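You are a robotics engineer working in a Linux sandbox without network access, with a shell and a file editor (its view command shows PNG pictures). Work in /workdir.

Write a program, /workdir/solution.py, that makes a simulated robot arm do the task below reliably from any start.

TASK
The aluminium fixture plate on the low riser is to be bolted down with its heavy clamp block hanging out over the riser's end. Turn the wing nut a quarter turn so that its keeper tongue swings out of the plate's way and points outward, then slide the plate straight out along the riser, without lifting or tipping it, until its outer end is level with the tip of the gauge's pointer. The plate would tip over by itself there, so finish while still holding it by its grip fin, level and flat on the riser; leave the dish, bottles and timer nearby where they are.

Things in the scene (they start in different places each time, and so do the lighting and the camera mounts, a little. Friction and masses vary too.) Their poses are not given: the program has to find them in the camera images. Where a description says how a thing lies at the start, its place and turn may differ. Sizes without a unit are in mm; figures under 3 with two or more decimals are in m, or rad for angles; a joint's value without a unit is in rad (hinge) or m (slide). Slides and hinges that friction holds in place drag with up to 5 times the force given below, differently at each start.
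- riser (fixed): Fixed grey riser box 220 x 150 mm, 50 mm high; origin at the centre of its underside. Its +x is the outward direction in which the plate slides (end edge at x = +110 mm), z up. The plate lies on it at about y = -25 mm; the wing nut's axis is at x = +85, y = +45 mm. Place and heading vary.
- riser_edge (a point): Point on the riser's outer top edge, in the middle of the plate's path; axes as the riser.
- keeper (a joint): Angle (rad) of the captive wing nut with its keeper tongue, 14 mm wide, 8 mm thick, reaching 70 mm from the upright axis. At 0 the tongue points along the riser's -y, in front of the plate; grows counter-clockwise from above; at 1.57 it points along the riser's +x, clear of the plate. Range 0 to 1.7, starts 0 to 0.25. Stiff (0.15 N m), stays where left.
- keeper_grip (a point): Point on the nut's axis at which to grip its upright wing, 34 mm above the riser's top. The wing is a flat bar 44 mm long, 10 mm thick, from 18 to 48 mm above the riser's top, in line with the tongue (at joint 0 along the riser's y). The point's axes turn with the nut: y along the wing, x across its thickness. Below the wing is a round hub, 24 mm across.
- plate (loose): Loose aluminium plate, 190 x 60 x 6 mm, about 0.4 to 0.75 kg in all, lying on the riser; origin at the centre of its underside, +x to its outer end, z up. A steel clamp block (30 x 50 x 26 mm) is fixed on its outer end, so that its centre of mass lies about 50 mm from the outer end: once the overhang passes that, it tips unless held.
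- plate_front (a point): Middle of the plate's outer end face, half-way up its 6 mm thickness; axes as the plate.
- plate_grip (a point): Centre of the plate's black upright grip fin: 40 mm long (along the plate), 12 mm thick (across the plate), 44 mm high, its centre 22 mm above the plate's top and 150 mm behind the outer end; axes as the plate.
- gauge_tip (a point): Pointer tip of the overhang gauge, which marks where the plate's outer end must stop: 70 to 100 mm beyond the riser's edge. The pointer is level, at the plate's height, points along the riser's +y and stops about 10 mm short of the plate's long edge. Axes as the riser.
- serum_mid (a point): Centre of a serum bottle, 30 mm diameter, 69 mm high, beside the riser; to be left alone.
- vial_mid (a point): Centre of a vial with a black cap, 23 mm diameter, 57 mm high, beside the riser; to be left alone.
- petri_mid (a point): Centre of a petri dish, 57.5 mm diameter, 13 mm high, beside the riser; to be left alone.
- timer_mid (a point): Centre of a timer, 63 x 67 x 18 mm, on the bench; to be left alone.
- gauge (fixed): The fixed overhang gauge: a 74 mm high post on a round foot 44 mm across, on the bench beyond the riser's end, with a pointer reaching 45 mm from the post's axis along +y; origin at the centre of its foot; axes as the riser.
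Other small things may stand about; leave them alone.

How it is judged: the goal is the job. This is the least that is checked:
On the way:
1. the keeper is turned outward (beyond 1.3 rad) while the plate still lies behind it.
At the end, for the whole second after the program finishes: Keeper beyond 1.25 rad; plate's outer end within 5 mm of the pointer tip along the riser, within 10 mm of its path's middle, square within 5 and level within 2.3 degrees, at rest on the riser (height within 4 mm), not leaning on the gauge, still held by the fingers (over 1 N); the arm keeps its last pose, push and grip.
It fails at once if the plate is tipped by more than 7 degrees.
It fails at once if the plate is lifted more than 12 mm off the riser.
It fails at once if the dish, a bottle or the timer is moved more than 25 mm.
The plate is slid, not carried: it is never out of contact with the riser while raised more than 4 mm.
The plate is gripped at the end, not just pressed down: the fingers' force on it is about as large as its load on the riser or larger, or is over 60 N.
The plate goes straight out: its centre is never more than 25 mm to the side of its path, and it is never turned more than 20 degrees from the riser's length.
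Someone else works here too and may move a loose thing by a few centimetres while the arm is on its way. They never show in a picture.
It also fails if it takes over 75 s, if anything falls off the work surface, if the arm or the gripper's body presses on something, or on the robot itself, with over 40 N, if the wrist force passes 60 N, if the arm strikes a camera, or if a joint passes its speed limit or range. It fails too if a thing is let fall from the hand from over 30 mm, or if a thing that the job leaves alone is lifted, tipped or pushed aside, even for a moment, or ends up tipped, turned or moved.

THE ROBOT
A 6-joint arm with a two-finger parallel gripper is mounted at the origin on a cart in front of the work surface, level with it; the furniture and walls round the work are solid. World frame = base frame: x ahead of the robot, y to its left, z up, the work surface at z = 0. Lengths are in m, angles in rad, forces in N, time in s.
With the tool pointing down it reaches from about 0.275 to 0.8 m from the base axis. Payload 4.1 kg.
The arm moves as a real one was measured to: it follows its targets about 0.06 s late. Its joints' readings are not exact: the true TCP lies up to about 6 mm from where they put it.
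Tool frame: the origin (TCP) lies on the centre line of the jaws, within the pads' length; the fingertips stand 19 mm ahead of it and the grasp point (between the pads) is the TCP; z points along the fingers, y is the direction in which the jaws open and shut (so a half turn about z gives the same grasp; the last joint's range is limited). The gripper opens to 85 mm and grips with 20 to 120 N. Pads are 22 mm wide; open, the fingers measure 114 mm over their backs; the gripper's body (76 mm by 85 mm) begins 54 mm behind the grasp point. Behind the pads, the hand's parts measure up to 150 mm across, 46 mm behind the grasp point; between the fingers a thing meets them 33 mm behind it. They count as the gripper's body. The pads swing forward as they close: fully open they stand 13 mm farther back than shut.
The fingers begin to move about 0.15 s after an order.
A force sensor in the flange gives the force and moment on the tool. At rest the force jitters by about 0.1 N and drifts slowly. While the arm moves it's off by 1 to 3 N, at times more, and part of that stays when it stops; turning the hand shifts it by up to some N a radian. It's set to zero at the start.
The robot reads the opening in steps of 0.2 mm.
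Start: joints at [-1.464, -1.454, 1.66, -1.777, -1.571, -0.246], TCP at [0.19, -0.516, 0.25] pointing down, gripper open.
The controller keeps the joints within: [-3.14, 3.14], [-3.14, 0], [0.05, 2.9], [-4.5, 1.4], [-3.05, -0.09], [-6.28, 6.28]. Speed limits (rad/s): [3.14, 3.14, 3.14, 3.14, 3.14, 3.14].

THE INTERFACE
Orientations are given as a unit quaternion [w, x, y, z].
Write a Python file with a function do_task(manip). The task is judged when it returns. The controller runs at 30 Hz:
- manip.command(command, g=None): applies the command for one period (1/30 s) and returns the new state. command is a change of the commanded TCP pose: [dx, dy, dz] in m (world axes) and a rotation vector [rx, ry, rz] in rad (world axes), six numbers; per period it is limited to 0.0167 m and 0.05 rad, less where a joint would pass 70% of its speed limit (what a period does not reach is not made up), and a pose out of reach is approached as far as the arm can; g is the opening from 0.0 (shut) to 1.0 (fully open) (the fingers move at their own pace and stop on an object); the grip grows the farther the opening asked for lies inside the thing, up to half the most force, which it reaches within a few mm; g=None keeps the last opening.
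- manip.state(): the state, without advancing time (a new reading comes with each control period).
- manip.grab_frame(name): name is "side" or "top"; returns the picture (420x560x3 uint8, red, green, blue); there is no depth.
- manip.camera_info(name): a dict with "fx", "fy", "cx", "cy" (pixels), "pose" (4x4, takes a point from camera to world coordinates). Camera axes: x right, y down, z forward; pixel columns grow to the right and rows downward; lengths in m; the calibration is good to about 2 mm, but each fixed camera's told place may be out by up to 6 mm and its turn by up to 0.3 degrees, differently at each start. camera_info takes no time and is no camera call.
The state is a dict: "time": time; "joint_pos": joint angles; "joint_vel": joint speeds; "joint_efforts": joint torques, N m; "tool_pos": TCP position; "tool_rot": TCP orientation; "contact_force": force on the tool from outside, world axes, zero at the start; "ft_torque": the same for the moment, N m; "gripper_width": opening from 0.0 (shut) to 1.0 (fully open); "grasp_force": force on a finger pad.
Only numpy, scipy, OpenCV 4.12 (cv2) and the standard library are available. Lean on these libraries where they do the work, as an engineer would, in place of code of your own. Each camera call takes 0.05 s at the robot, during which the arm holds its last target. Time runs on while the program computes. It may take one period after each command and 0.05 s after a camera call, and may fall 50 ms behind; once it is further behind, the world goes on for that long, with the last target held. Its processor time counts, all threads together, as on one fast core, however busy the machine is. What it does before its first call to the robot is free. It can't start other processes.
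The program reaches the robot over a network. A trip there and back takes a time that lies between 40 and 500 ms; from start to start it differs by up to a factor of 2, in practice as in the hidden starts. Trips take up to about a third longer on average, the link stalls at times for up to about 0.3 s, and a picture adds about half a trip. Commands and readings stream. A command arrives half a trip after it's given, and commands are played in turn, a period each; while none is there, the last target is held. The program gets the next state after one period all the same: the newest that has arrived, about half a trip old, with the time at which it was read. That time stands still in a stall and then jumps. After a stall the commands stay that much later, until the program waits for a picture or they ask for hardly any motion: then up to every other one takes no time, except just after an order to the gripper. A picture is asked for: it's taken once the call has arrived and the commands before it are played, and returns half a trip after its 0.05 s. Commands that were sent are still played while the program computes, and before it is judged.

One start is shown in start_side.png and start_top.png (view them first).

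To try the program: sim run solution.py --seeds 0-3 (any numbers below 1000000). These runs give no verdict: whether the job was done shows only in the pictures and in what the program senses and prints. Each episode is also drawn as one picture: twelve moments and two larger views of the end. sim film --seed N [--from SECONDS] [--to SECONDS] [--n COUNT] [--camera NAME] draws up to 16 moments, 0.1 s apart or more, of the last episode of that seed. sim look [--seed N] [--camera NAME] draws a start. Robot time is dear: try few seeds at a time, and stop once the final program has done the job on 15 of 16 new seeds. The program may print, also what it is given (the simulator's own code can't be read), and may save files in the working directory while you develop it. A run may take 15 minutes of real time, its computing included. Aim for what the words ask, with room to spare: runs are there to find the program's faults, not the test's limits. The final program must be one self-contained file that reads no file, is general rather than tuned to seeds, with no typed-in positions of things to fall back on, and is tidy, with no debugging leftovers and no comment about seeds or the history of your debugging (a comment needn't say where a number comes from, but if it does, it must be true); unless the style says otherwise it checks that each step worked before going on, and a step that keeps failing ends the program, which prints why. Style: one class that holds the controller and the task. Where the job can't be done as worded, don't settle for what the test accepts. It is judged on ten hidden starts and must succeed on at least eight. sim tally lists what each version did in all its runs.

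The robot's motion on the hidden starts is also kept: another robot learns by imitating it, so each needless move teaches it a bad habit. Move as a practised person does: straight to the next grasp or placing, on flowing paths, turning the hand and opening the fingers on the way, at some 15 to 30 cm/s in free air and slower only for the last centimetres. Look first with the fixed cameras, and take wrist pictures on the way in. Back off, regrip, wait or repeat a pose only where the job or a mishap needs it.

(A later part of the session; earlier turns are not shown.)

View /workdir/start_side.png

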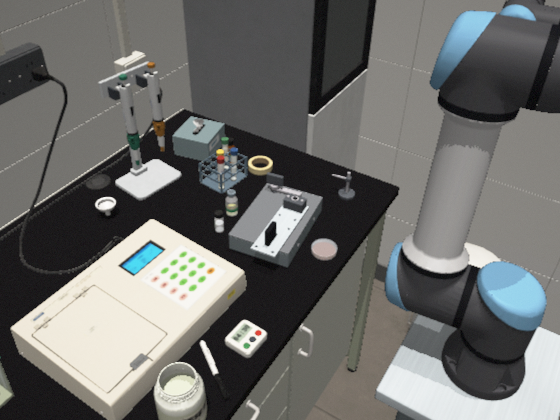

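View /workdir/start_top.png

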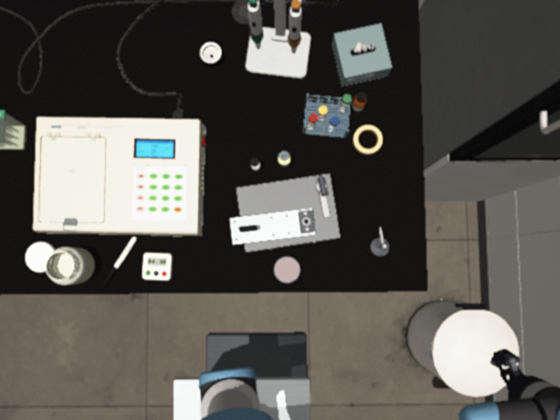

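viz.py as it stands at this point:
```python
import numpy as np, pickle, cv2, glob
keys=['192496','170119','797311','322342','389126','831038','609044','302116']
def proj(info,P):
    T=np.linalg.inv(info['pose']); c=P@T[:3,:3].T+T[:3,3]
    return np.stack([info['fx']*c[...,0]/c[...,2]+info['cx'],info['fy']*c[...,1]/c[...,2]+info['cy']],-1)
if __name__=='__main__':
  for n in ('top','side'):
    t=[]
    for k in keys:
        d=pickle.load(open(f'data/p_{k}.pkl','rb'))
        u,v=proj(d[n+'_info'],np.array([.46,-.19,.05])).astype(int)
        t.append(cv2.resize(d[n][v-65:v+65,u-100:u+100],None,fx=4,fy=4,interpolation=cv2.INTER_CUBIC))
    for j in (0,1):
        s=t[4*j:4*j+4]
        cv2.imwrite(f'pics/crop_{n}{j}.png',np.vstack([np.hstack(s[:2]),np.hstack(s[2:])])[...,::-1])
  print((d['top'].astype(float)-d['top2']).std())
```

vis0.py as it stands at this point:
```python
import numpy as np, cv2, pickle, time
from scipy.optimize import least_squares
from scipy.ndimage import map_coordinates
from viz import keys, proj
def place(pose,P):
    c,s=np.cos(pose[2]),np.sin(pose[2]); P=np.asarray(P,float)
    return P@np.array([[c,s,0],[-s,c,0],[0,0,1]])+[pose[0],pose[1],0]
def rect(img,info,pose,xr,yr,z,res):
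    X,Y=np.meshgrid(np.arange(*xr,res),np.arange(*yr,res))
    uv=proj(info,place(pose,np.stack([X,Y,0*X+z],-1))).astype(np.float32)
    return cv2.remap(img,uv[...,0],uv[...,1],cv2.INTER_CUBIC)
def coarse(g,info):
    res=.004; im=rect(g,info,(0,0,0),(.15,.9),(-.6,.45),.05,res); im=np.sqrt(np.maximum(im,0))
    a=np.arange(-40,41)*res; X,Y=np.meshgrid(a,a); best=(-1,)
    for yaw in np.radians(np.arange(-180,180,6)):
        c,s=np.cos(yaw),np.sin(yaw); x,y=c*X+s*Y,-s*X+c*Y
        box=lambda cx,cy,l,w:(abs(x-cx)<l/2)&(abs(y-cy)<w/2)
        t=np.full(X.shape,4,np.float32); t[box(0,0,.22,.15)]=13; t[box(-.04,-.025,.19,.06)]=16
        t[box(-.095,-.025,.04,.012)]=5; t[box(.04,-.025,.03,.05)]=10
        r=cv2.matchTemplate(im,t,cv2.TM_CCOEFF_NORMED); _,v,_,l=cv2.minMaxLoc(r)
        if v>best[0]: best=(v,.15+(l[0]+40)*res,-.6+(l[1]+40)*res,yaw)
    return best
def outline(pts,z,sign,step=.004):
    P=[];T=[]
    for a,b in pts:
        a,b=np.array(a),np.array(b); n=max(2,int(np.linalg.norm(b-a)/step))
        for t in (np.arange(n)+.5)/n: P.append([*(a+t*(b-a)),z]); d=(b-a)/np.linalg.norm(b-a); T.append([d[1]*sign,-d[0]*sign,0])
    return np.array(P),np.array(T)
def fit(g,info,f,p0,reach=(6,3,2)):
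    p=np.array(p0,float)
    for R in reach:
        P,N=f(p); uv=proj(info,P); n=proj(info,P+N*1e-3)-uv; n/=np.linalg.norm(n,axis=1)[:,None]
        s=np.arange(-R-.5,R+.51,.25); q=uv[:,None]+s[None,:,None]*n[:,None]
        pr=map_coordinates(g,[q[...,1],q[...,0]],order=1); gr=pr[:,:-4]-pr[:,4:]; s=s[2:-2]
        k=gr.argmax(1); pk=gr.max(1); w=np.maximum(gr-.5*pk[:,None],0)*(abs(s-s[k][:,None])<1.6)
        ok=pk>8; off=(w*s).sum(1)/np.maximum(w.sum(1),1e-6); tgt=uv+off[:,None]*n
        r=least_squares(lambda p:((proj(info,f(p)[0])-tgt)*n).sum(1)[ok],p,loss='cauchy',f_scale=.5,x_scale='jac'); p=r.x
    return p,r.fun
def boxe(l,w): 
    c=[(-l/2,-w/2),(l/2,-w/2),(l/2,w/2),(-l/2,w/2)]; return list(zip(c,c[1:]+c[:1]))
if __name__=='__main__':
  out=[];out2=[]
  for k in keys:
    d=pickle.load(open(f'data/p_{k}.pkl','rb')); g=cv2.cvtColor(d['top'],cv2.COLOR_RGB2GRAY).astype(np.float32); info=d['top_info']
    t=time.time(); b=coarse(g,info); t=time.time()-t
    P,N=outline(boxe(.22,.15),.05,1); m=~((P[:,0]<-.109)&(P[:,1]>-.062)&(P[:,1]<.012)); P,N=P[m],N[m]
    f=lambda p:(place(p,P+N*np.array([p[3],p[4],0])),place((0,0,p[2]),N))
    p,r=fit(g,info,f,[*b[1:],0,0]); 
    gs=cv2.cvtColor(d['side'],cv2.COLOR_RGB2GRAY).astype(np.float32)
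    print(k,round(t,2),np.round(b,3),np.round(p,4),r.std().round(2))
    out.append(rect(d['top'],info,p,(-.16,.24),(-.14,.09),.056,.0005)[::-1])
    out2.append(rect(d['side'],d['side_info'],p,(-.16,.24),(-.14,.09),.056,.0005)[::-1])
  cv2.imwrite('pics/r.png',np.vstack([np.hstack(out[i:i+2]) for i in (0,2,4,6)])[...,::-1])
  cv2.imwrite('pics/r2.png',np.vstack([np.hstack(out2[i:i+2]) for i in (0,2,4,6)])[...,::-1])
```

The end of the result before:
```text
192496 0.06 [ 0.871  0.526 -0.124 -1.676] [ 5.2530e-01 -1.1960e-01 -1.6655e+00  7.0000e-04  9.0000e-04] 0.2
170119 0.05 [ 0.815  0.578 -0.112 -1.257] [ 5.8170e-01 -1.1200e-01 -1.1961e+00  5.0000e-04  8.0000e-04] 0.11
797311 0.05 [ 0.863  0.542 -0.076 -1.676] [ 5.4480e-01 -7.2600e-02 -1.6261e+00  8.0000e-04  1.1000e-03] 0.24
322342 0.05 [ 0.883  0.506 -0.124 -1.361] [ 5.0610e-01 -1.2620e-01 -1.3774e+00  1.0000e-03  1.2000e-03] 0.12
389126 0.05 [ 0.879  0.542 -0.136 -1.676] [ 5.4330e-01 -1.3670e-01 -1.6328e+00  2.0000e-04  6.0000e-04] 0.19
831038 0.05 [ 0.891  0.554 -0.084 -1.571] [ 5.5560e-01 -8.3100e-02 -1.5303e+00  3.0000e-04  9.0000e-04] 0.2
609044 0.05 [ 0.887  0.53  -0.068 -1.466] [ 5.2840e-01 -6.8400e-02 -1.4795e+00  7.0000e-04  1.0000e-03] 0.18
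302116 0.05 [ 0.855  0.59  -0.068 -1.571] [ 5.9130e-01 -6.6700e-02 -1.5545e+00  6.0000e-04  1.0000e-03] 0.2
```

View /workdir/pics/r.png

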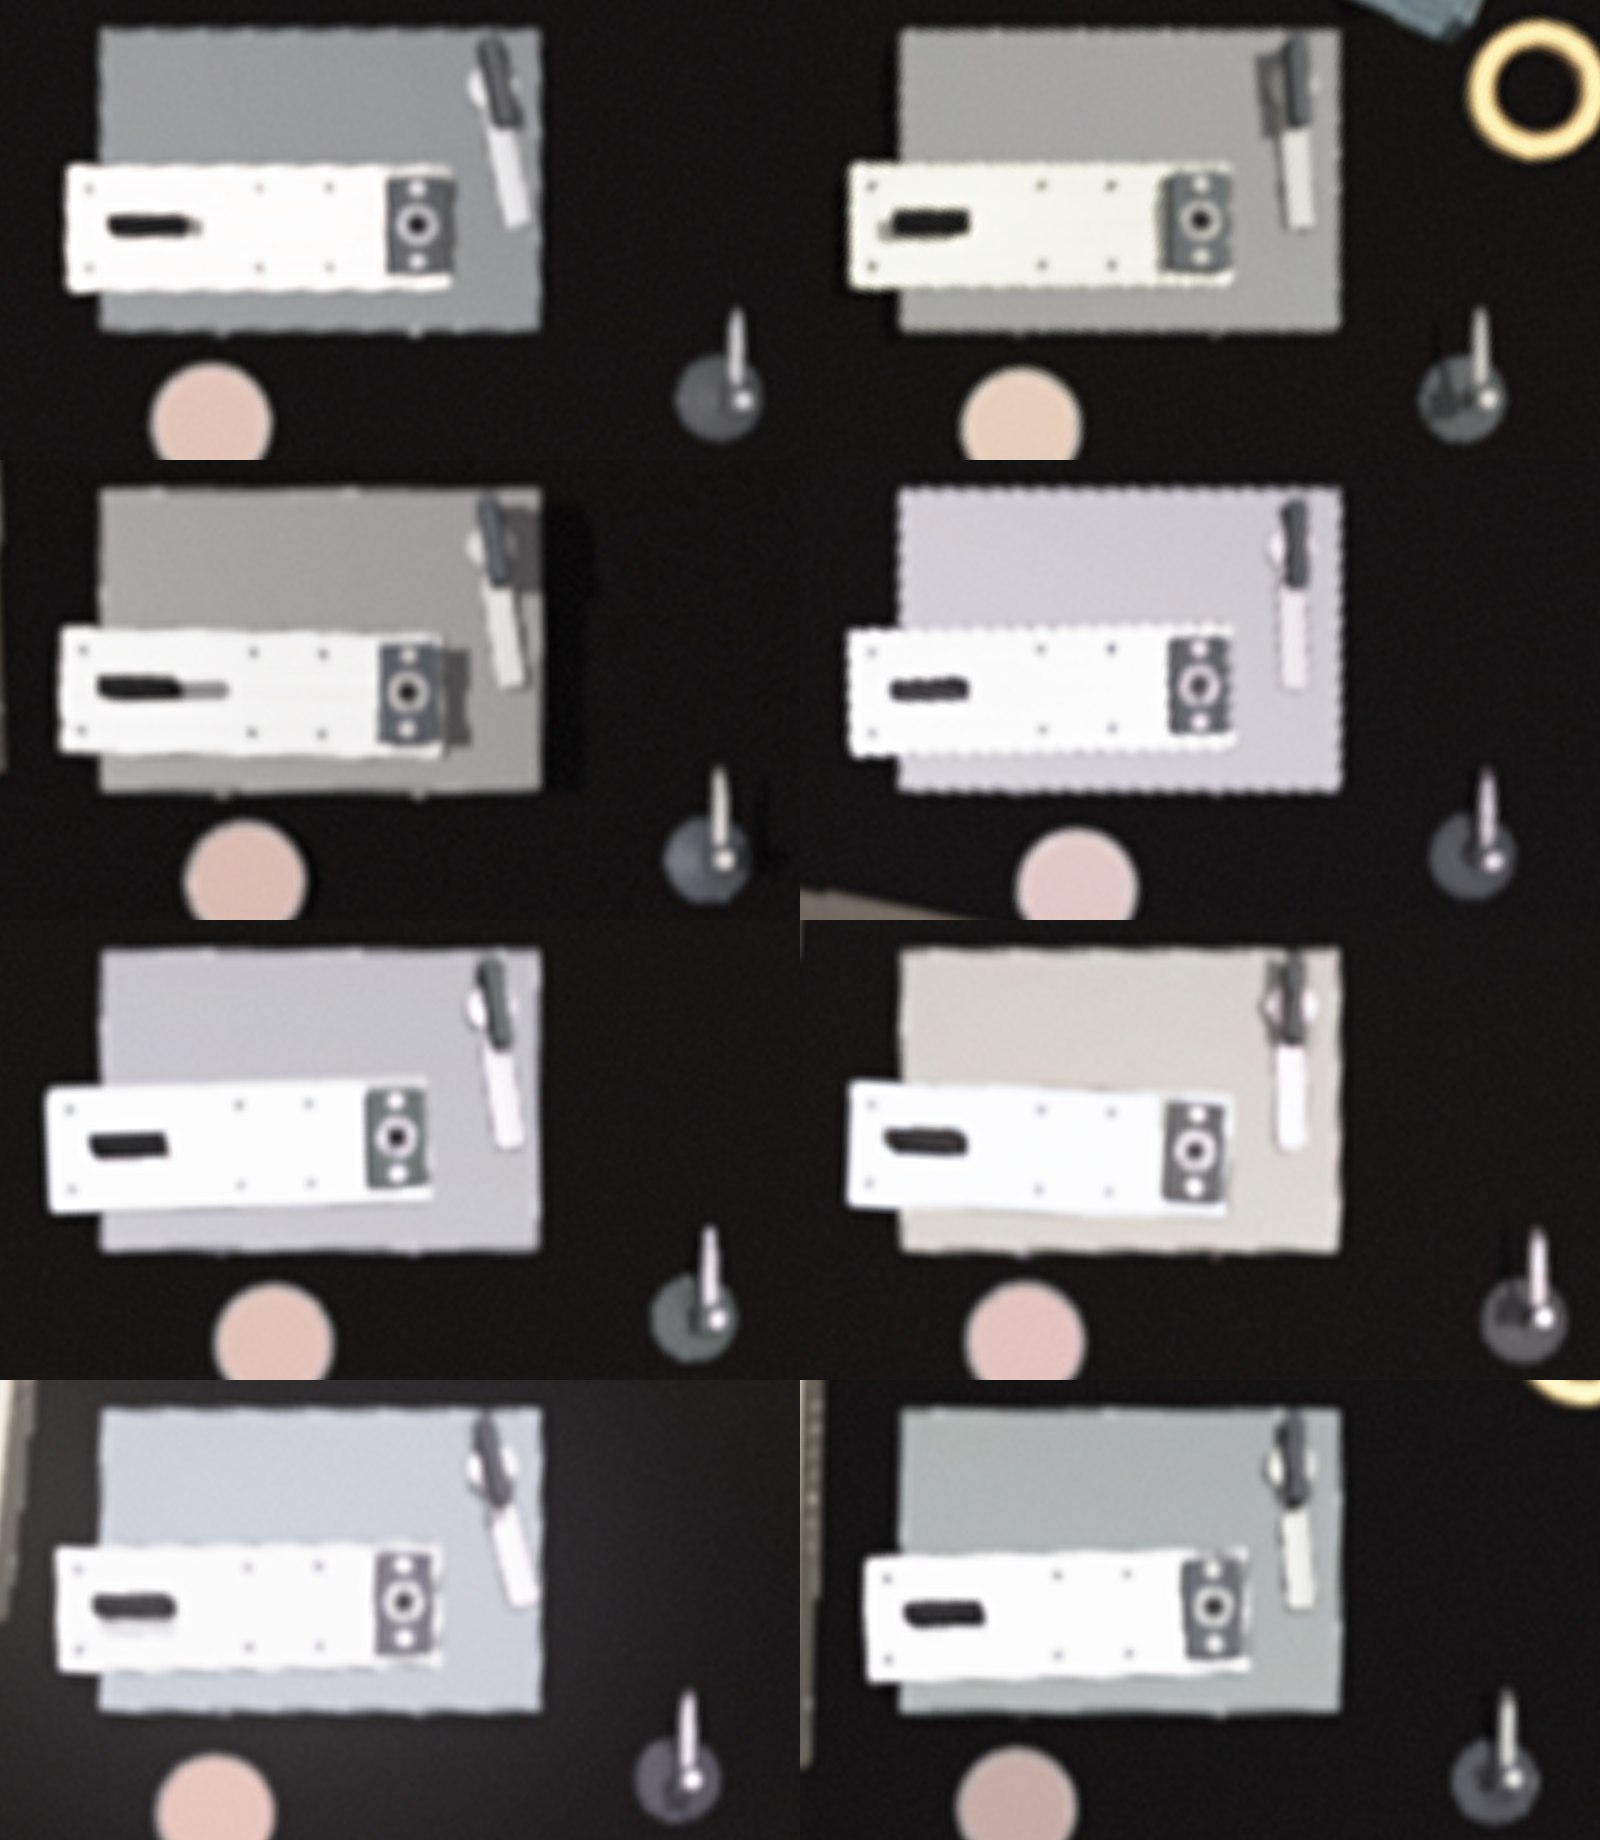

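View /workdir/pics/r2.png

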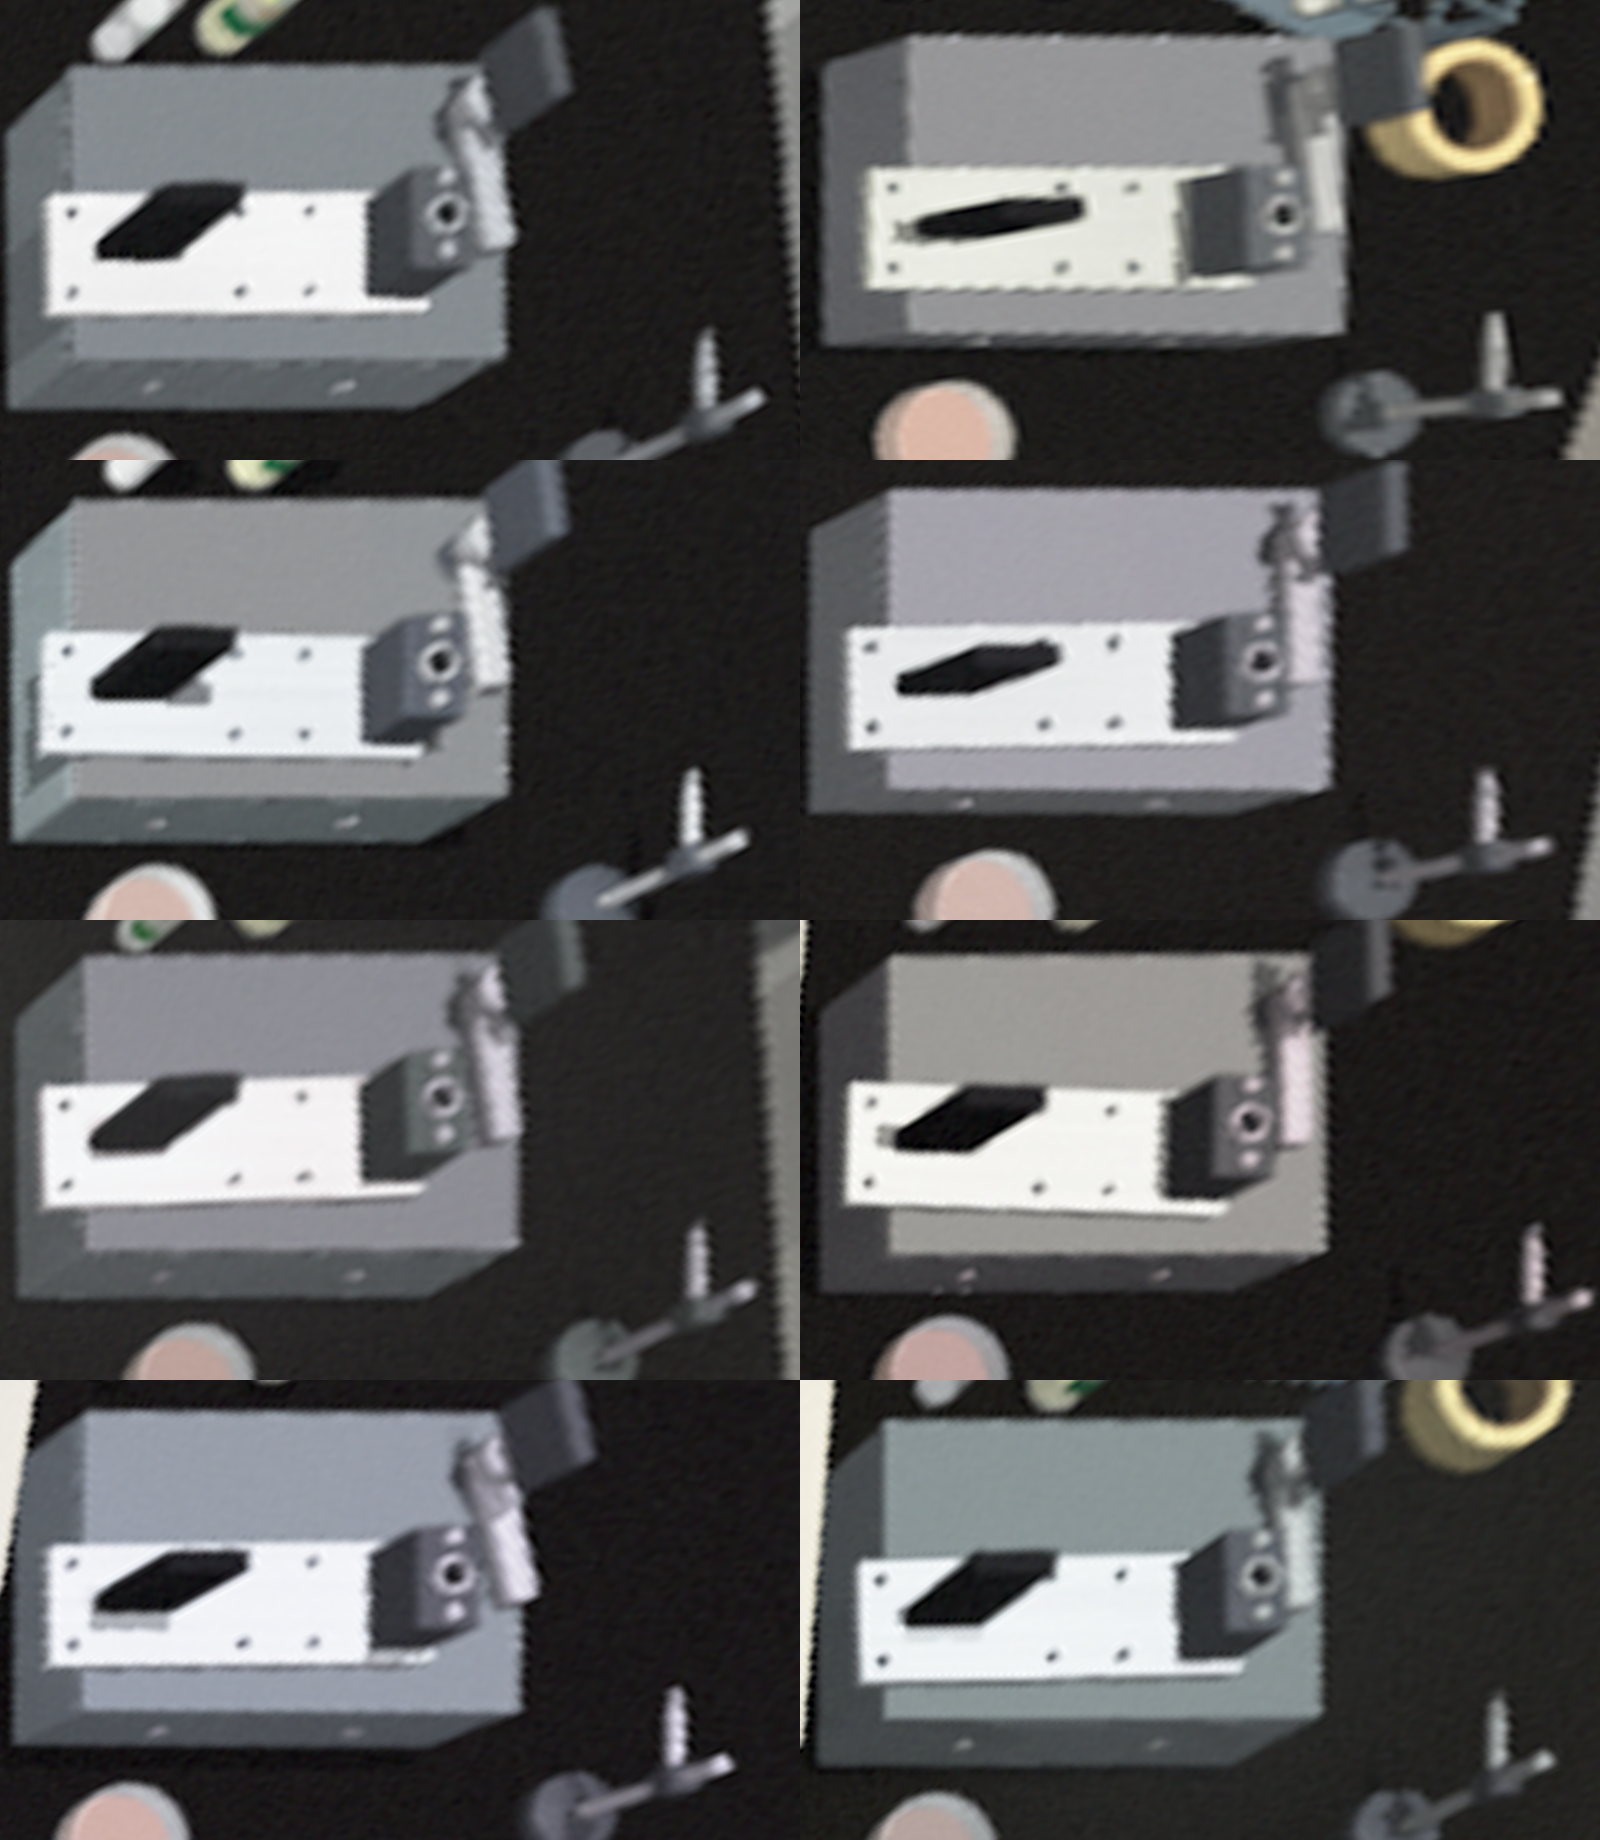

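```bash
cd /workdir; python - <<'E'
src=open('vis0.py').read().split("if __name__")[0].replace("from viz import keys, proj\n","")
pv=open('viz.py').read(); pv=pv[pv.index('def proj'):pv.index("if __name__")]
open('base0.py','w').write(src+pv)
E
cat base0.py > exp1.py; cat >> exp1.py <<'E'
from scipy.spatial.transform import Rotation as Rot
def do_task(m):
    L=[];F=[]
    s=m.state(); pos=s['tool_pos'].copy(); q=s['tool_rot']; R=Rot.from_quat(q,scalar_first=True).as_matrix()
    st={'pos':pos,'yaw':np.arctan2(R[1,1],R[0,1]),'g':1.}
    def step(p,yaw,g):
        s=m.command([*(p-st['pos']),0,0,yaw-st['yaw']],g); st.update(pos=np.array(p),yaw=yaw,g=g); L.append(dict(s,cmd=st['pos'],cyaw=yaw,g=g)); return s
    def go(p,yaw,g,T):
        p0,y0=st['pos'],st['yaw']; n=int(T*30)
        for i in range(1,n+1):
            u=i/n; u=u*u*(3-2*u); step(p0+(np.array(p)-p0)*u,y0+(yaw-y0)*u,g)
    def snap(tag):
        F.append(dict(tag=tag,top=m.grab_frame('top'),side=m.grab_frame('side'),state=m.state()))
    snap('start'); info=m.camera_info('top'); g=cv2.cvtColor(F[0]['top'],cv2.COLOR_RGB2GRAY).astype(np.float32)
    b=coarse(g,info)
    P,N=outline(boxe(.22,.15),.05,1); k=~((P[:,0]<-.109)&(P[:,1]>-.062)&(P[:,1]<.012)); P,N=P[k],N[k]
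    p,r=fit(g,info,lambda p:(place(p,P+N*np.array([p[3],p[4],0])),place((0,0,p[2]),N)),[*b[1:],0,0])
    nut=place(p,[.085,.045,.094]); yaw=p[2]+np.pi+.12
    go(nut+[0,0,.06],yaw,.55,2.6); go(st['pos'],yaw,.55,.3); snap('hover')
    go(nut,yaw,.55,1); go(st['pos'],yaw,.55,.3); snap('down')
    f0=m.state()['contact_force']; g=.55
    while g>0.0:
        g-=.004; s=step(st['pos'],yaw,max(g,0))
        if np.linalg.norm(s['contact_force']-f0)>15: break
    g=max(g,0)
    go(st['pos'],yaw,g,.7); snap('touch')
    go(st['pos'],yaw,.55,.6)
    go(nut+[0,0,.05],yaw,.55,.6); go(st['pos'],p[2]+1.5*np.pi,.55,1.2); go(st['pos'],st['yaw'],.55,.2); snap('turned')
    go(place(p,[-.09,-.025,.15]),st['yaw'],.55,1.2); go(st['pos'],st['yaw'],.55,.2); snap('fin')
    go(place(p,[.045,-.025,.13]),st['yaw'],.1,1.2); go(st['pos'],st['yaw'],.1,.2); snap('end')
    k='%d'%int(abs(info['pose'][0][3])*1e8%1e6)
    pickle.dump(dict(L=L,F=F,top_info=info,side_info=m.camera_info('side'),riser=p),open('data/e_%s.pkl'%k,'wb'))
E
sim run exp1.py --seeds 0-1
cat > v2.py <<'E'
from base0 import *
import sys
for k in ['192496','170119']:
    d=pickle.load(open(f'data/e_{k}.pkl','rb')); rows=[]
    for n in ('top','side'):
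        t=[]
        for f in d['F'][1:]:
            u,v=proj(d[n+'_info'],place(d['riser'],[.05,0,.1])).astype(int)
            t.append(cv2.resize(f[n][v-90:v+70,u-90:u+90],None,fx=3,fy=3,interpolation=cv2.INTER_CUBIC))
        rows+=[np.hstack(t[:3]),np.hstack(t[3:])]
    cv2.imwrite(f'pics/e_{k}.png',np.vstack(rows)[...,::-1])
    np.set_printoptions(precision=2,suppress=True,linewidth=200)
    for i,s in enumerate(d['L']):
        if i%3==0 and i<270: print(i,round(s['time'],3),(s['tool_pos']-s['cmd'])*1e3,'g',round(s['g']*85,1),round(s['gripper_width']*85,1),round(s['grasp_force'],1),s['contact_force'],s['ft_torque'])
E
python v2.py
```

View /workdir/pics/e_192496.png

View /workdir/pics/e_170119.png

```text
seed 0: ran (19.37 s, 0.07 s of it while the program computed)
  peaks (forces smoothed over 0.04 s; joint_speed as a share of its limit): {'wrist_N': 9.72, 'joint_speed': 0.47}
seed 1: stopped at 4.69 s: the force at the wrist passed 60 N (4.69 s, 0.07 s of it while the program computed)
  peaks (forces smoothed over 0.04 s; joint_speed as a share of its limit): {'wrist_N': 60.75, 'joint_speed': 0.39}
seed 0 drawn, picture: /workdir/pics/film_10_0.png
seed 1 drawn, picture: /workdir/pics/film_10_1.png
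2 run
0 0.483 [-0.18 -0.17  0.07] g 46.8 85.0 0.0 [ 0.04 -0.19 -0.2 ] [-0.01  0.   -0.01]
3 0.583 [-2.83 -2.35  0.77] g 46.8 85.0 0.0 [-0.05  0.11 -0.14] [-0.01  0.02 -0.  ]
6 0.683 [-7.74 -6.44  2.01] g 46.8 85.0 0.0 [-1.2  -0.1   0.11] [-0.04  0.07  0.  ]
9 0.792 [-12.25 -10.1    3.09] g 46.8 77.4 0.0 [-1.26  0.23 -0.39] [-0.02  0.07 -0.01]
12 0.883 [-17.06 -14.14   4.36] g 46.8 64.7 0.0 [-2.12 -0.74 -0.36] [-0.06  0.07  0.  ]
15 0.983 [-21.03 -17.4    5.41] g 46.8 50.1 0.0 [-2.62 -0.67 -0.81] [-0.02  0.1   0.02]
18 1.092 [-23.5  -19.45   6.07] g 46.8 46.7 0.0 [-3.16 -0.18  0.08] [-0.02  0.13  0.01]
21 1.183 [-28.57 -23.67   7.41] g 46.8 46.7 0.0 [-3.85 -1.15  0.15] [-0.09  0.22  0.01]
24 1.283 [-31.6  -26.19   8.19] g 46.8 46.7 0.0 [-5.77 -0.7   0.3 ] [-0.04  0.19  0.03]
27 1.392 [-32.43 -26.9    8.42] g 46.8 46.7 0.0 [-5.6  -0.39 -0.47] [-0.05  0.2   0.03]
30 1.492 [-34.19 -28.36   8.88] g 46.8 46.7 0.0 [-5.71 -1.27  0.2 ] [-0.07  0.24  0.05]
33 1.575 [-38.83 -32.19  10.07] g 46.8 46.7 0.0 [-7.31 -2.12 -0.06] [-0.09  0.27  0.05]
36 1.683 [-38.13 -31.62   9.9 ] g 46.8 46.7 0.0 [-7.7  -3.51 -0.31] [-0.12  0.26  0.05]
39 1.792 [-36.87 -30.56   9.6 ] g 46.8 46.7 0.0 [-8.78 -3.82 -0.71] [-0.17  0.28  0.06]
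42 1.892 [-36.86 -30.6    9.57] g 46.8 46.7 0.0 [-6.62 -5.08  0.32] [-0.15  0.27  0.09]
45 1.983 [-38.21 -31.69   9.97] g 46.8 46.7 0.0 [-8.02 -6.62 -0.02] [-0.21  0.28  0.09]
48 2.083 [-37.37 -30.97   9.72] g 46.8 46.7 0.0 [-8.22 -7.19 -0.08] [-0.22  0.28  0.09]
51 2.192 [-34.3  -28.44   8.94] g 46.8 46.7 0.0 [-8.5  -8.03 -0.28] [-0.28  0.25  0.1 ]
54 2.292 [-32.58 -26.98   8.48] g 46.8 46.7 0.0 [-6.74 -8.42  0.38] [-0.3   0.26  0.12]
57 2.392 [-30.41 -25.19   7.91] g 46.8 46.7 0.0 [ -7.36 -10.59  -0.74] [-0.32  0.24  0.13]
60 2.483 [-29.25 -24.23   7.6 ] g 46.8 46.7 0.0 [ -6.86 -10.84  -0.49] [-0.34  0.21  0.13]
63 2.592 [-24.74 -20.49   6.42] g 46.8 46.7 0.0 [ -6.52 -11.49  -0.09] [-0.37  0.18  0.12]
66 2.692 [-21.27 -17.56   5.49] g 46.8 46.7 0.0 [ -5.32 -11.85  -0.33] [-0.39  0.16  0.12]
69 2.792 [-17.35 -14.33   4.5 ] g 46.8 46.7 0.0 [ -3.43 -11.93  -0.87] [-0.39  0.11  0.12]
72 2.883 [-13.79 -11.4    3.57] g 46.8 46.7 0.0 [ -2.86 -13.32   0.05] [-0.41  0.07  0.12]
75 2.992 [-8.18 -6.72  2.08] g 46.8 46.7 0.0 [ -2.6  -13.57  -0.12] [-0.42  0.06  0.13]
78 3.092 [-3.12 -2.54  0.81] g 46.8 46.7 0.0 [ -1.84 -11.68   0.06] [-0.4   0.03  0.1 ]
81 3.192 [-0.3  -0.19  0.04] g 46.8 46.7 0.0 [ -1.65 -13.09  -0.08] [-0.4   0.01  0.13]
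84 3.292 [ 0.06  0.1  -0.06] g 46.8 46.7 0.0 [ -2.12 -12.98   0.06] [-0.44  0.04  0.12]
87 3.842 [0.01 0.01 0.2 ] g 46.8 46.7 0.0 [ -2.22 -13.13   0.05] [-0.44  0.08  0.13]
90 3.95 [ 0.02 -0.    2.92] g 46.8 46.7 0.0 [ -2.06 -12.99   0.12] [-0.44  0.07  0.12]
93 4.042 [ 0.04 -0.04  7.63] g 46.8 46.7 0.0 [ -2.02 -12.74   0.56] [-0.44  0.09  0.12]
96 4.142 [ 0.09 -0.06 11.86] g 46.8 46.7 0.0 [ -1.93 -13.5    0.23] [-0.43  0.06  0.11]
99 4.25 [ 0.07 -0.04 13.98] g 46.8 46.7 0.0 [ -1.52 -13.33   0.77] [-0.45  0.05  0.13]
102 4.35 [ 0.05 -0.03 15.26] g 46.8 46.7 0.0 [ -1.91 -13.45  -0.39] [-0.45  0.08  0.12]
105 4.45 [ 0.02 -0.05 15.29] g 46.8 46.7 0.0 [ -1.46 -12.57  -0.3 ] [-0.46  0.06  0.11]
108 4.542 [ 0.02 -0.02 14.8 ] g 46.8 46.7 0.0 [ -1.54 -12.28  -0.16] [-0.43  0.08  0.12]
111 4.642 [ 0.   -0.01 12.29] g 46.8 46.7 0.0 [ -1.4  -12.98  -0.18] [-0.44  0.07  0.12]
114 4.75 [-0.05  0.01  7.88] g 46.8 46.7 0.0 [ -2.03 -13.55   0.21] [-0.45  0.07  0.12]
117 4.842 [-0.02  0.01  3.52] g 46.8 46.7 0.0 [ -1.83 -12.9   -0.08] [-0.46  0.07  0.12]
120 4.95 [-0.07  0.05  0.24] g 46.8 46.7 0.0 [ -1.74 -12.59  -0.55] [-0.45  0.06  0.12]
123 5.042 [-0.04  0.03 -0.1 ] g 46.8 46.7 0.0 [ -2.12 -13.11  -0.09] [-0.43  0.07  0.12]
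126 5.592 [ 0.03 -0.01  0.  ] g 46.4 46.7 0.0 [ -2.25 -12.88  -0.11] [-0.44  0.07  0.13]
129 5.683 [ 0.01 -0.01  0.02] g 45.4 46.7 0.0 [ -1.9  -12.92   0.15] [-0.44  0.08  0.13]
132 5.792 [ 0.01 -0.01  0.01] g 44.4 46.7 0.0 [ -1.93 -13.09   0.2 ] [-0.44  0.07  0.13]
135 5.875 [ 0.01  0.   -0.01] g 43.4 46.1 0.0 [ -2.04 -13.02   0.07] [-0.43  0.07  0.13]
138 5.992 [ 0.   -0.   -0.02] g 42.3 45.1 0.0 [ -2.04 -12.66  -0.1 ] [-0.45  0.09  0.12]
141 6.083 [-0.08 -0.1   0.08] g 41.3 44.3 7.3 [ -4.83 -12.49   2.95] [-0.41  0.89  0.14]
144 6.192 [-0.09 -0.1   0.23] g 40.3 43.5 24.2 [ -5.67 -12.27   4.27] [-0.3   1.13  0.22]
147 6.292 [-0.08 -0.11  0.32] g 39.3 42.8 42.7 [ -6.59 -12.04   6.29] [-0.23  1.39  0.33]
150 6.383 [-0.06 -0.13  0.43] g 38.2 42.3 59.7 [ -7.31 -11.41   7.67] [-0.1   1.63  0.42]
153 6.492 [-0.07 -0.12  0.43] g 37.2 42.3 59.6 [ -6.91 -11.58   7.71] [-0.14  1.57  0.41]
156 6.583 [-0.08 -0.15  0.43] g 36.2 42.3 59.6 [ -6.88 -11.56   7.94] [-0.16  1.58  0.4 ]
159 6.692 [-0.08 -0.13  0.41] g 35.2 42.3 59.6 [ -7.08 -11.6    7.87] [-0.14  1.55  0.42]
162 6.783 [-0.08 -0.13  0.41] g 34.2 42.3 59.6 [ -7.1  -11.46   7.91] [-0.17  1.57  0.41]
165 6.892 [-0.07 -0.09  0.41] g 33.1 42.3 59.6 [ -6.96 -11.78   8.08] [-0.14  1.58  0.43]
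168 6.992 [-0.08 -0.13  0.41] g 32.1 42.3 59.6 [ -6.81 -11.51   7.89] [-0.16  1.57  0.4 ]
171 7.075 [-0.08 -0.12  0.44] g 31.1 42.3 59.6 [ -6.98 -11.6    7.78] [-0.13  1.57  0.4 ]
174 7.183 [-0.07 -0.13  0.45] g 30.1 42.3 59.6 [ -7.21 -11.51   7.82] [-0.15  1.57  0.41]
177 7.292 [-0.07 -0.11  0.44] g 29.1 42.3 59.6 [ -7.14 -11.36   7.69] [-0.14  1.56  0.41]
180 7.392 [-0.08 -0.13  0.44] g 28.0 42.3 59.6 [ -7.03 -11.64   7.86] [-0.14  1.57  0.4 ]
183 7.483 [-0.07 -0.13  0.43] g 27.0 42.3 59.6 [ -6.92 -11.5    7.78] [-0.14  1.59  0.43]
186 7.592 [-0.08 -0.1   0.41] g 26.0 42.3 59.6 [ -7.   -11.61   7.79] [-0.14  1.56  0.41]
189 7.692 [-0.09 -0.11  0.4 ] g 25.0 42.3 59.6 [ -6.72 -11.43   7.79] [-0.13  1.56  0.39]
192 7.792 [-0.08 -0.13  0.42] g 24.0 42.3 59.6 [ -6.95 -11.57   7.65] [-0.14  1.56  0.42]
195 7.892 [-0.08 -0.13  0.43] g 22.9 42.3 59.6 [ -6.91 -11.66   7.8 ] [-0.15  1.57  0.41]
198 7.992 [-0.07 -0.13  0.41] g 21.9 42.3 59.6 [ -6.99 -11.71   7.76] [-0.14  1.58  0.41]
201 8.092 [-0.08 -0.13  0.42] g 20.9 42.3 59.6 [ -7.   -11.46   7.87] [-0.15  1.56  0.42]
204 8.183 [-0.08 -0.12  0.42] g 19.9 42.3 59.6 [ -6.93 -11.71   7.83] [-0.14  1.56  0.41]
207 8.292 [-0.06 -0.11  0.43] g 18.9 42.3 59.6 [ -6.99 -11.51   7.69] [-0.15  1.56  0.41]
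210 8.375 [-0.07 -0.1   0.43] g 17.8 42.3 59.6 [ -6.86 -11.54   7.44] [-0.14  1.57  0.41]
213 8.492 [-0.08 -0.11  0.41] g 16.8 42.3 59.6 [ -6.83 -11.65   7.68] [-0.15  1.58  0.42]
216 8.592 [-0.07 -0.12  0.41] g 15.8 42.3 59.6 [ -6.99 -11.56   7.82] [-0.14  1.56  0.41]
219 8.692 [-0.06 -0.14  0.45] g 14.8 42.3 59.6 [ -7.05 -11.53   7.89] [-0.15  1.58  0.42]
222 8.792 [-0.07 -0.13  0.41] g 13.8 42.3 59.6 [ -6.93 -11.61   7.78] [-0.14  1.58  0.4 ]
225 8.883 [-0.07 -0.11  0.42] g 12.7 42.3 59.6 [ -7.03 -11.64   7.71] [-0.14  1.57  0.4 ]
228 8.992 [-0.09 -0.14  0.41] g 11.7 42.3 59.6 [ -7.01 -11.54   7.89] [-0.14  1.58  0.41]
231 9.083 [-0.08 -0.11  0.42] g 10.7 42.3 59.6 [ -7.13 -11.56   7.83] [-0.15  1.57  0.4 ]
234 9.183 [-0.08 -0.12  0.41] g 9.7 42.3 59.6 [ -7.13 -11.62   7.89] [-0.14  1.57  0.41]
237 9.275 [-0.07 -0.12  0.43] g 8.7 42.3 59.6 [ -6.99 -11.45   7.97] [-0.14  1.57  0.4 ]
240 9.392 [-0.07 -0.1   0.44] g 7.6 42.3 59.6 [ -7.13 -11.45   7.83] [-0.14  1.57  0.41]
243 9.45 [-0.07 -0.13  0.44] g 6.6 42.3 59.6 [ -6.97 -11.6    7.73] [-0.14  1.57  0.41]
246 9.592 [-0.07 -0.13  0.43] g 5.6 42.3 59.6 [ -6.98 -11.62   7.82] [-0.15  1.59  0.41]
249 9.692 [-0.07 -0.14  0.44] g 4.6 42.3 59.6 [ -6.88 -11.41   7.82] [-0.16  1.58  0.43]
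252 9.783 [-0.08 -0.14  0.41] g 3.6 42.3 59.6 [ -7.03 -11.69   7.73] [-0.16  1.56  0.43]
255 9.892 [-0.07 -0.12  0.42] g 2.5 42.3 59.6 [ -7.14 -11.8    7.8 ] [-0.17  1.56  0.4 ]
258 9.983 [-0.07 -0.13  0.43] g 1.5 42.3 59.6 [ -6.96 -11.56   7.76] [-0.15  1.56  0.4 ]
261 10.092 [-0.06 -0.13  0.45] g 0.5 42.3 59.6 [ -7.1  -11.68   7.96] [-0.15  1.57  0.44]
264 10.183 [-0.08 -0.12  0.42] g 0 42.3 59.6 [ -6.95 -11.69   7.69] [-0.16  1.56  0.42]
267 10.292 [-0.07 -0.14  0.44] g 0 42.3 59.6 [ -7.   -11.82   7.83] [-0.14  1.55  0.41]
Traceback (most recent call last):
  File "/workdir/v2.py", line 4, in <module>
    d=pickle.load(open(f'data/e_{k}.pkl','rb')); rows=[]
                  ~~~~^^^^^^^^^^^^^^^^^^^^^^^^
FileNotFoundError: [Errno 2] No such file or directory: 'data/e_170119.pkl'
```

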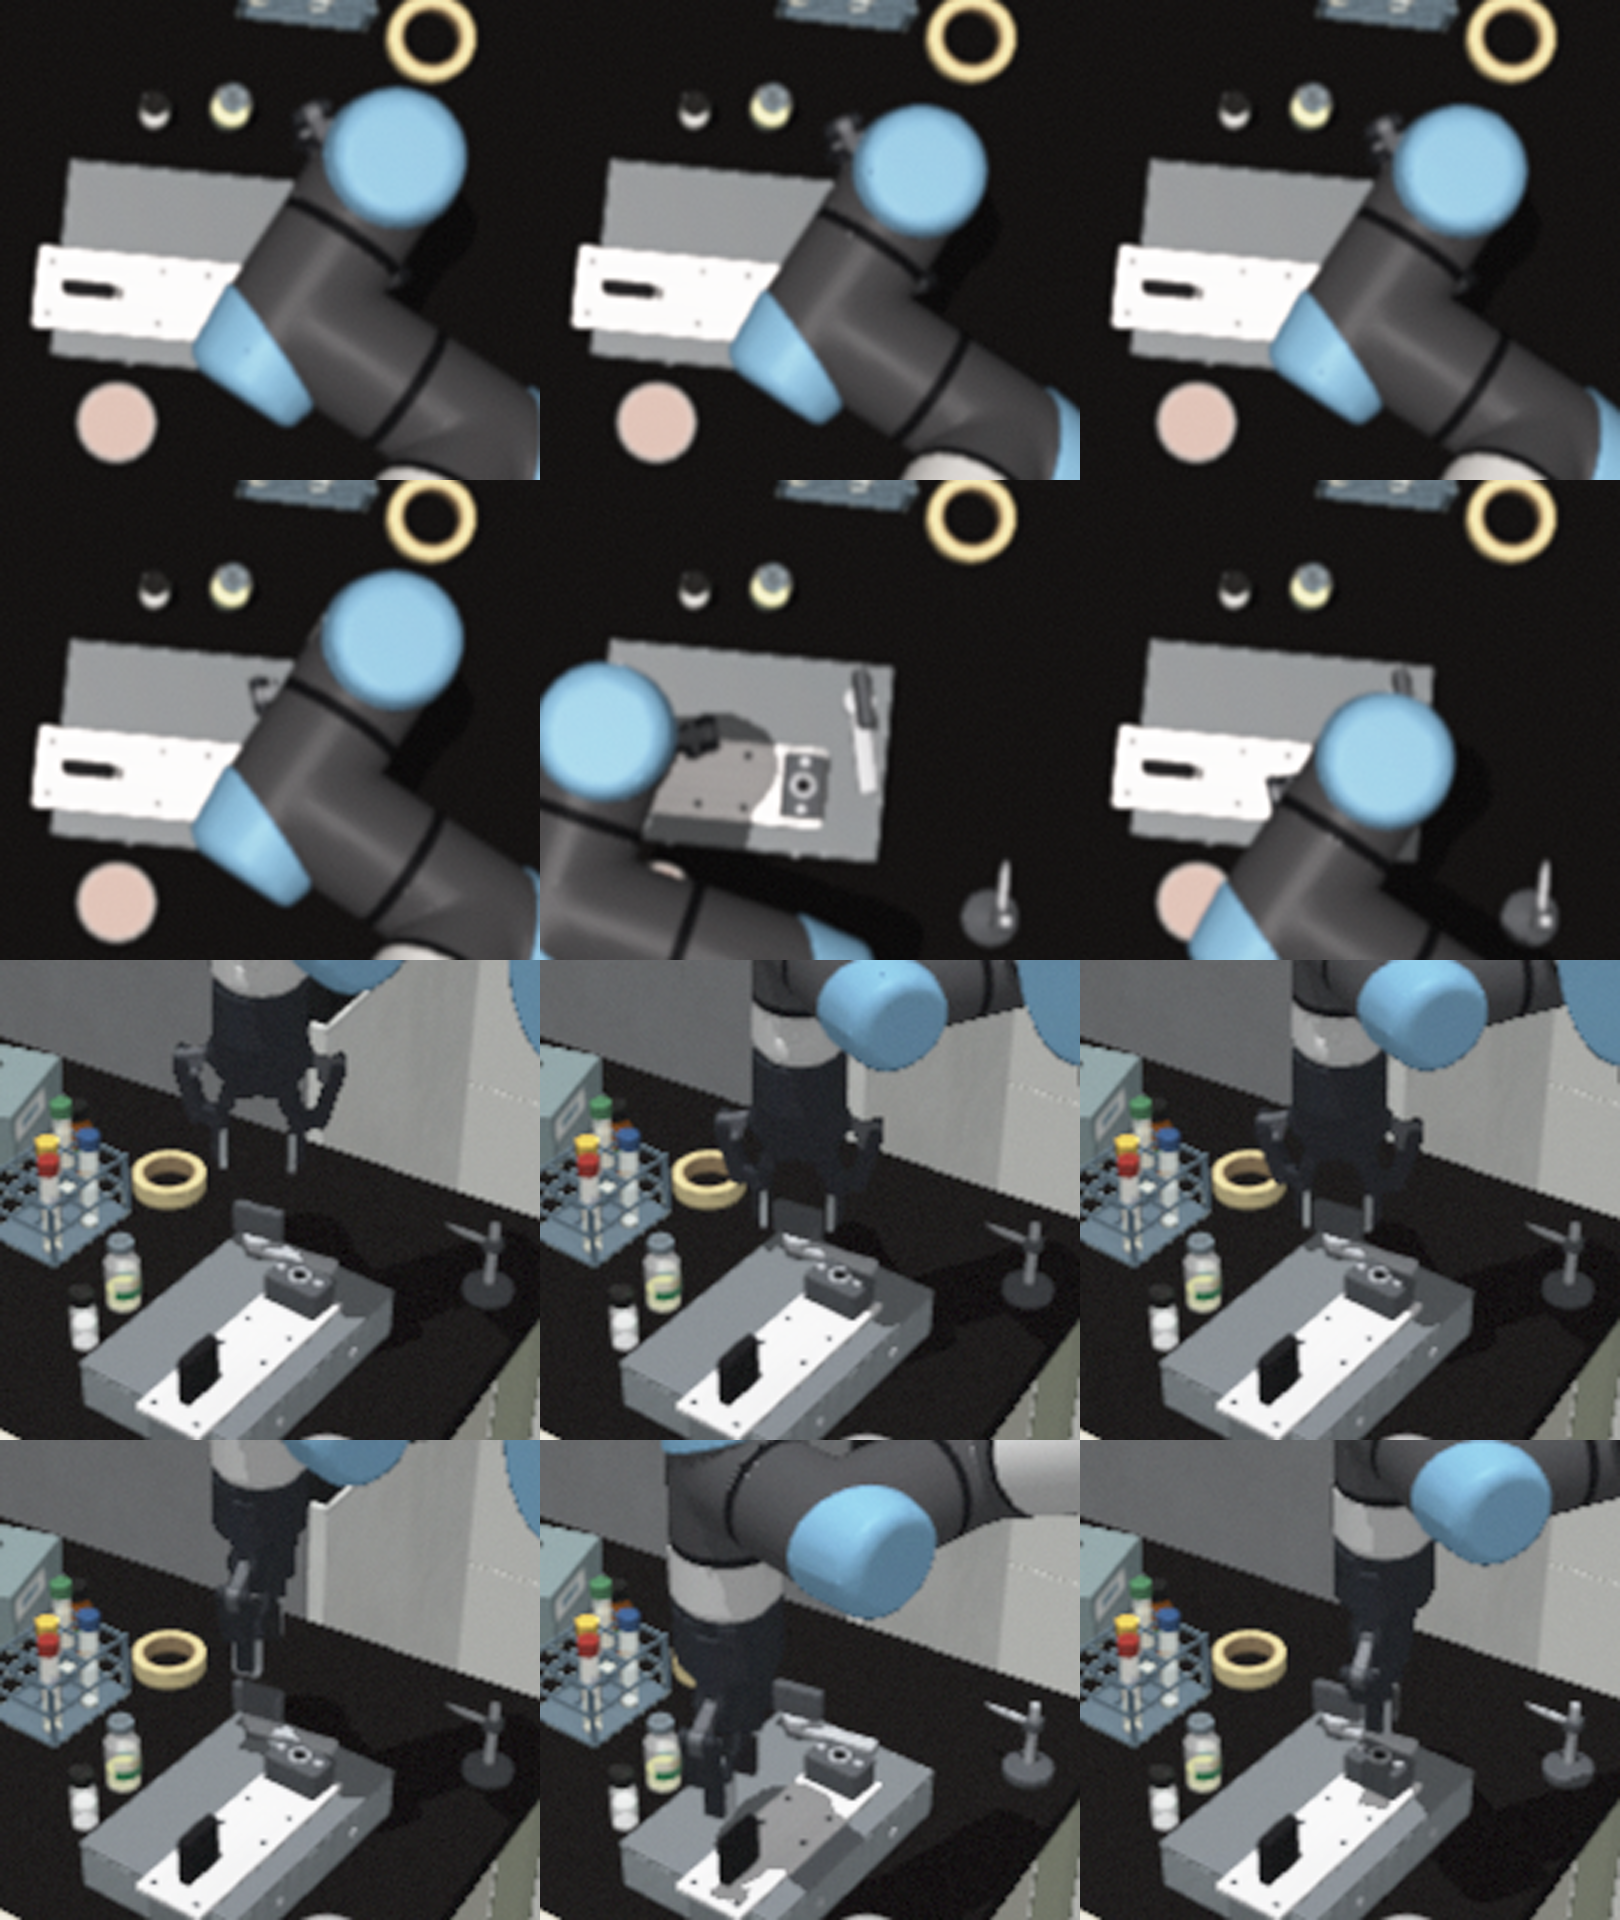

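```text
The path /workdir/pics/e_170119.png does not exist. Please provide a valid path.
```

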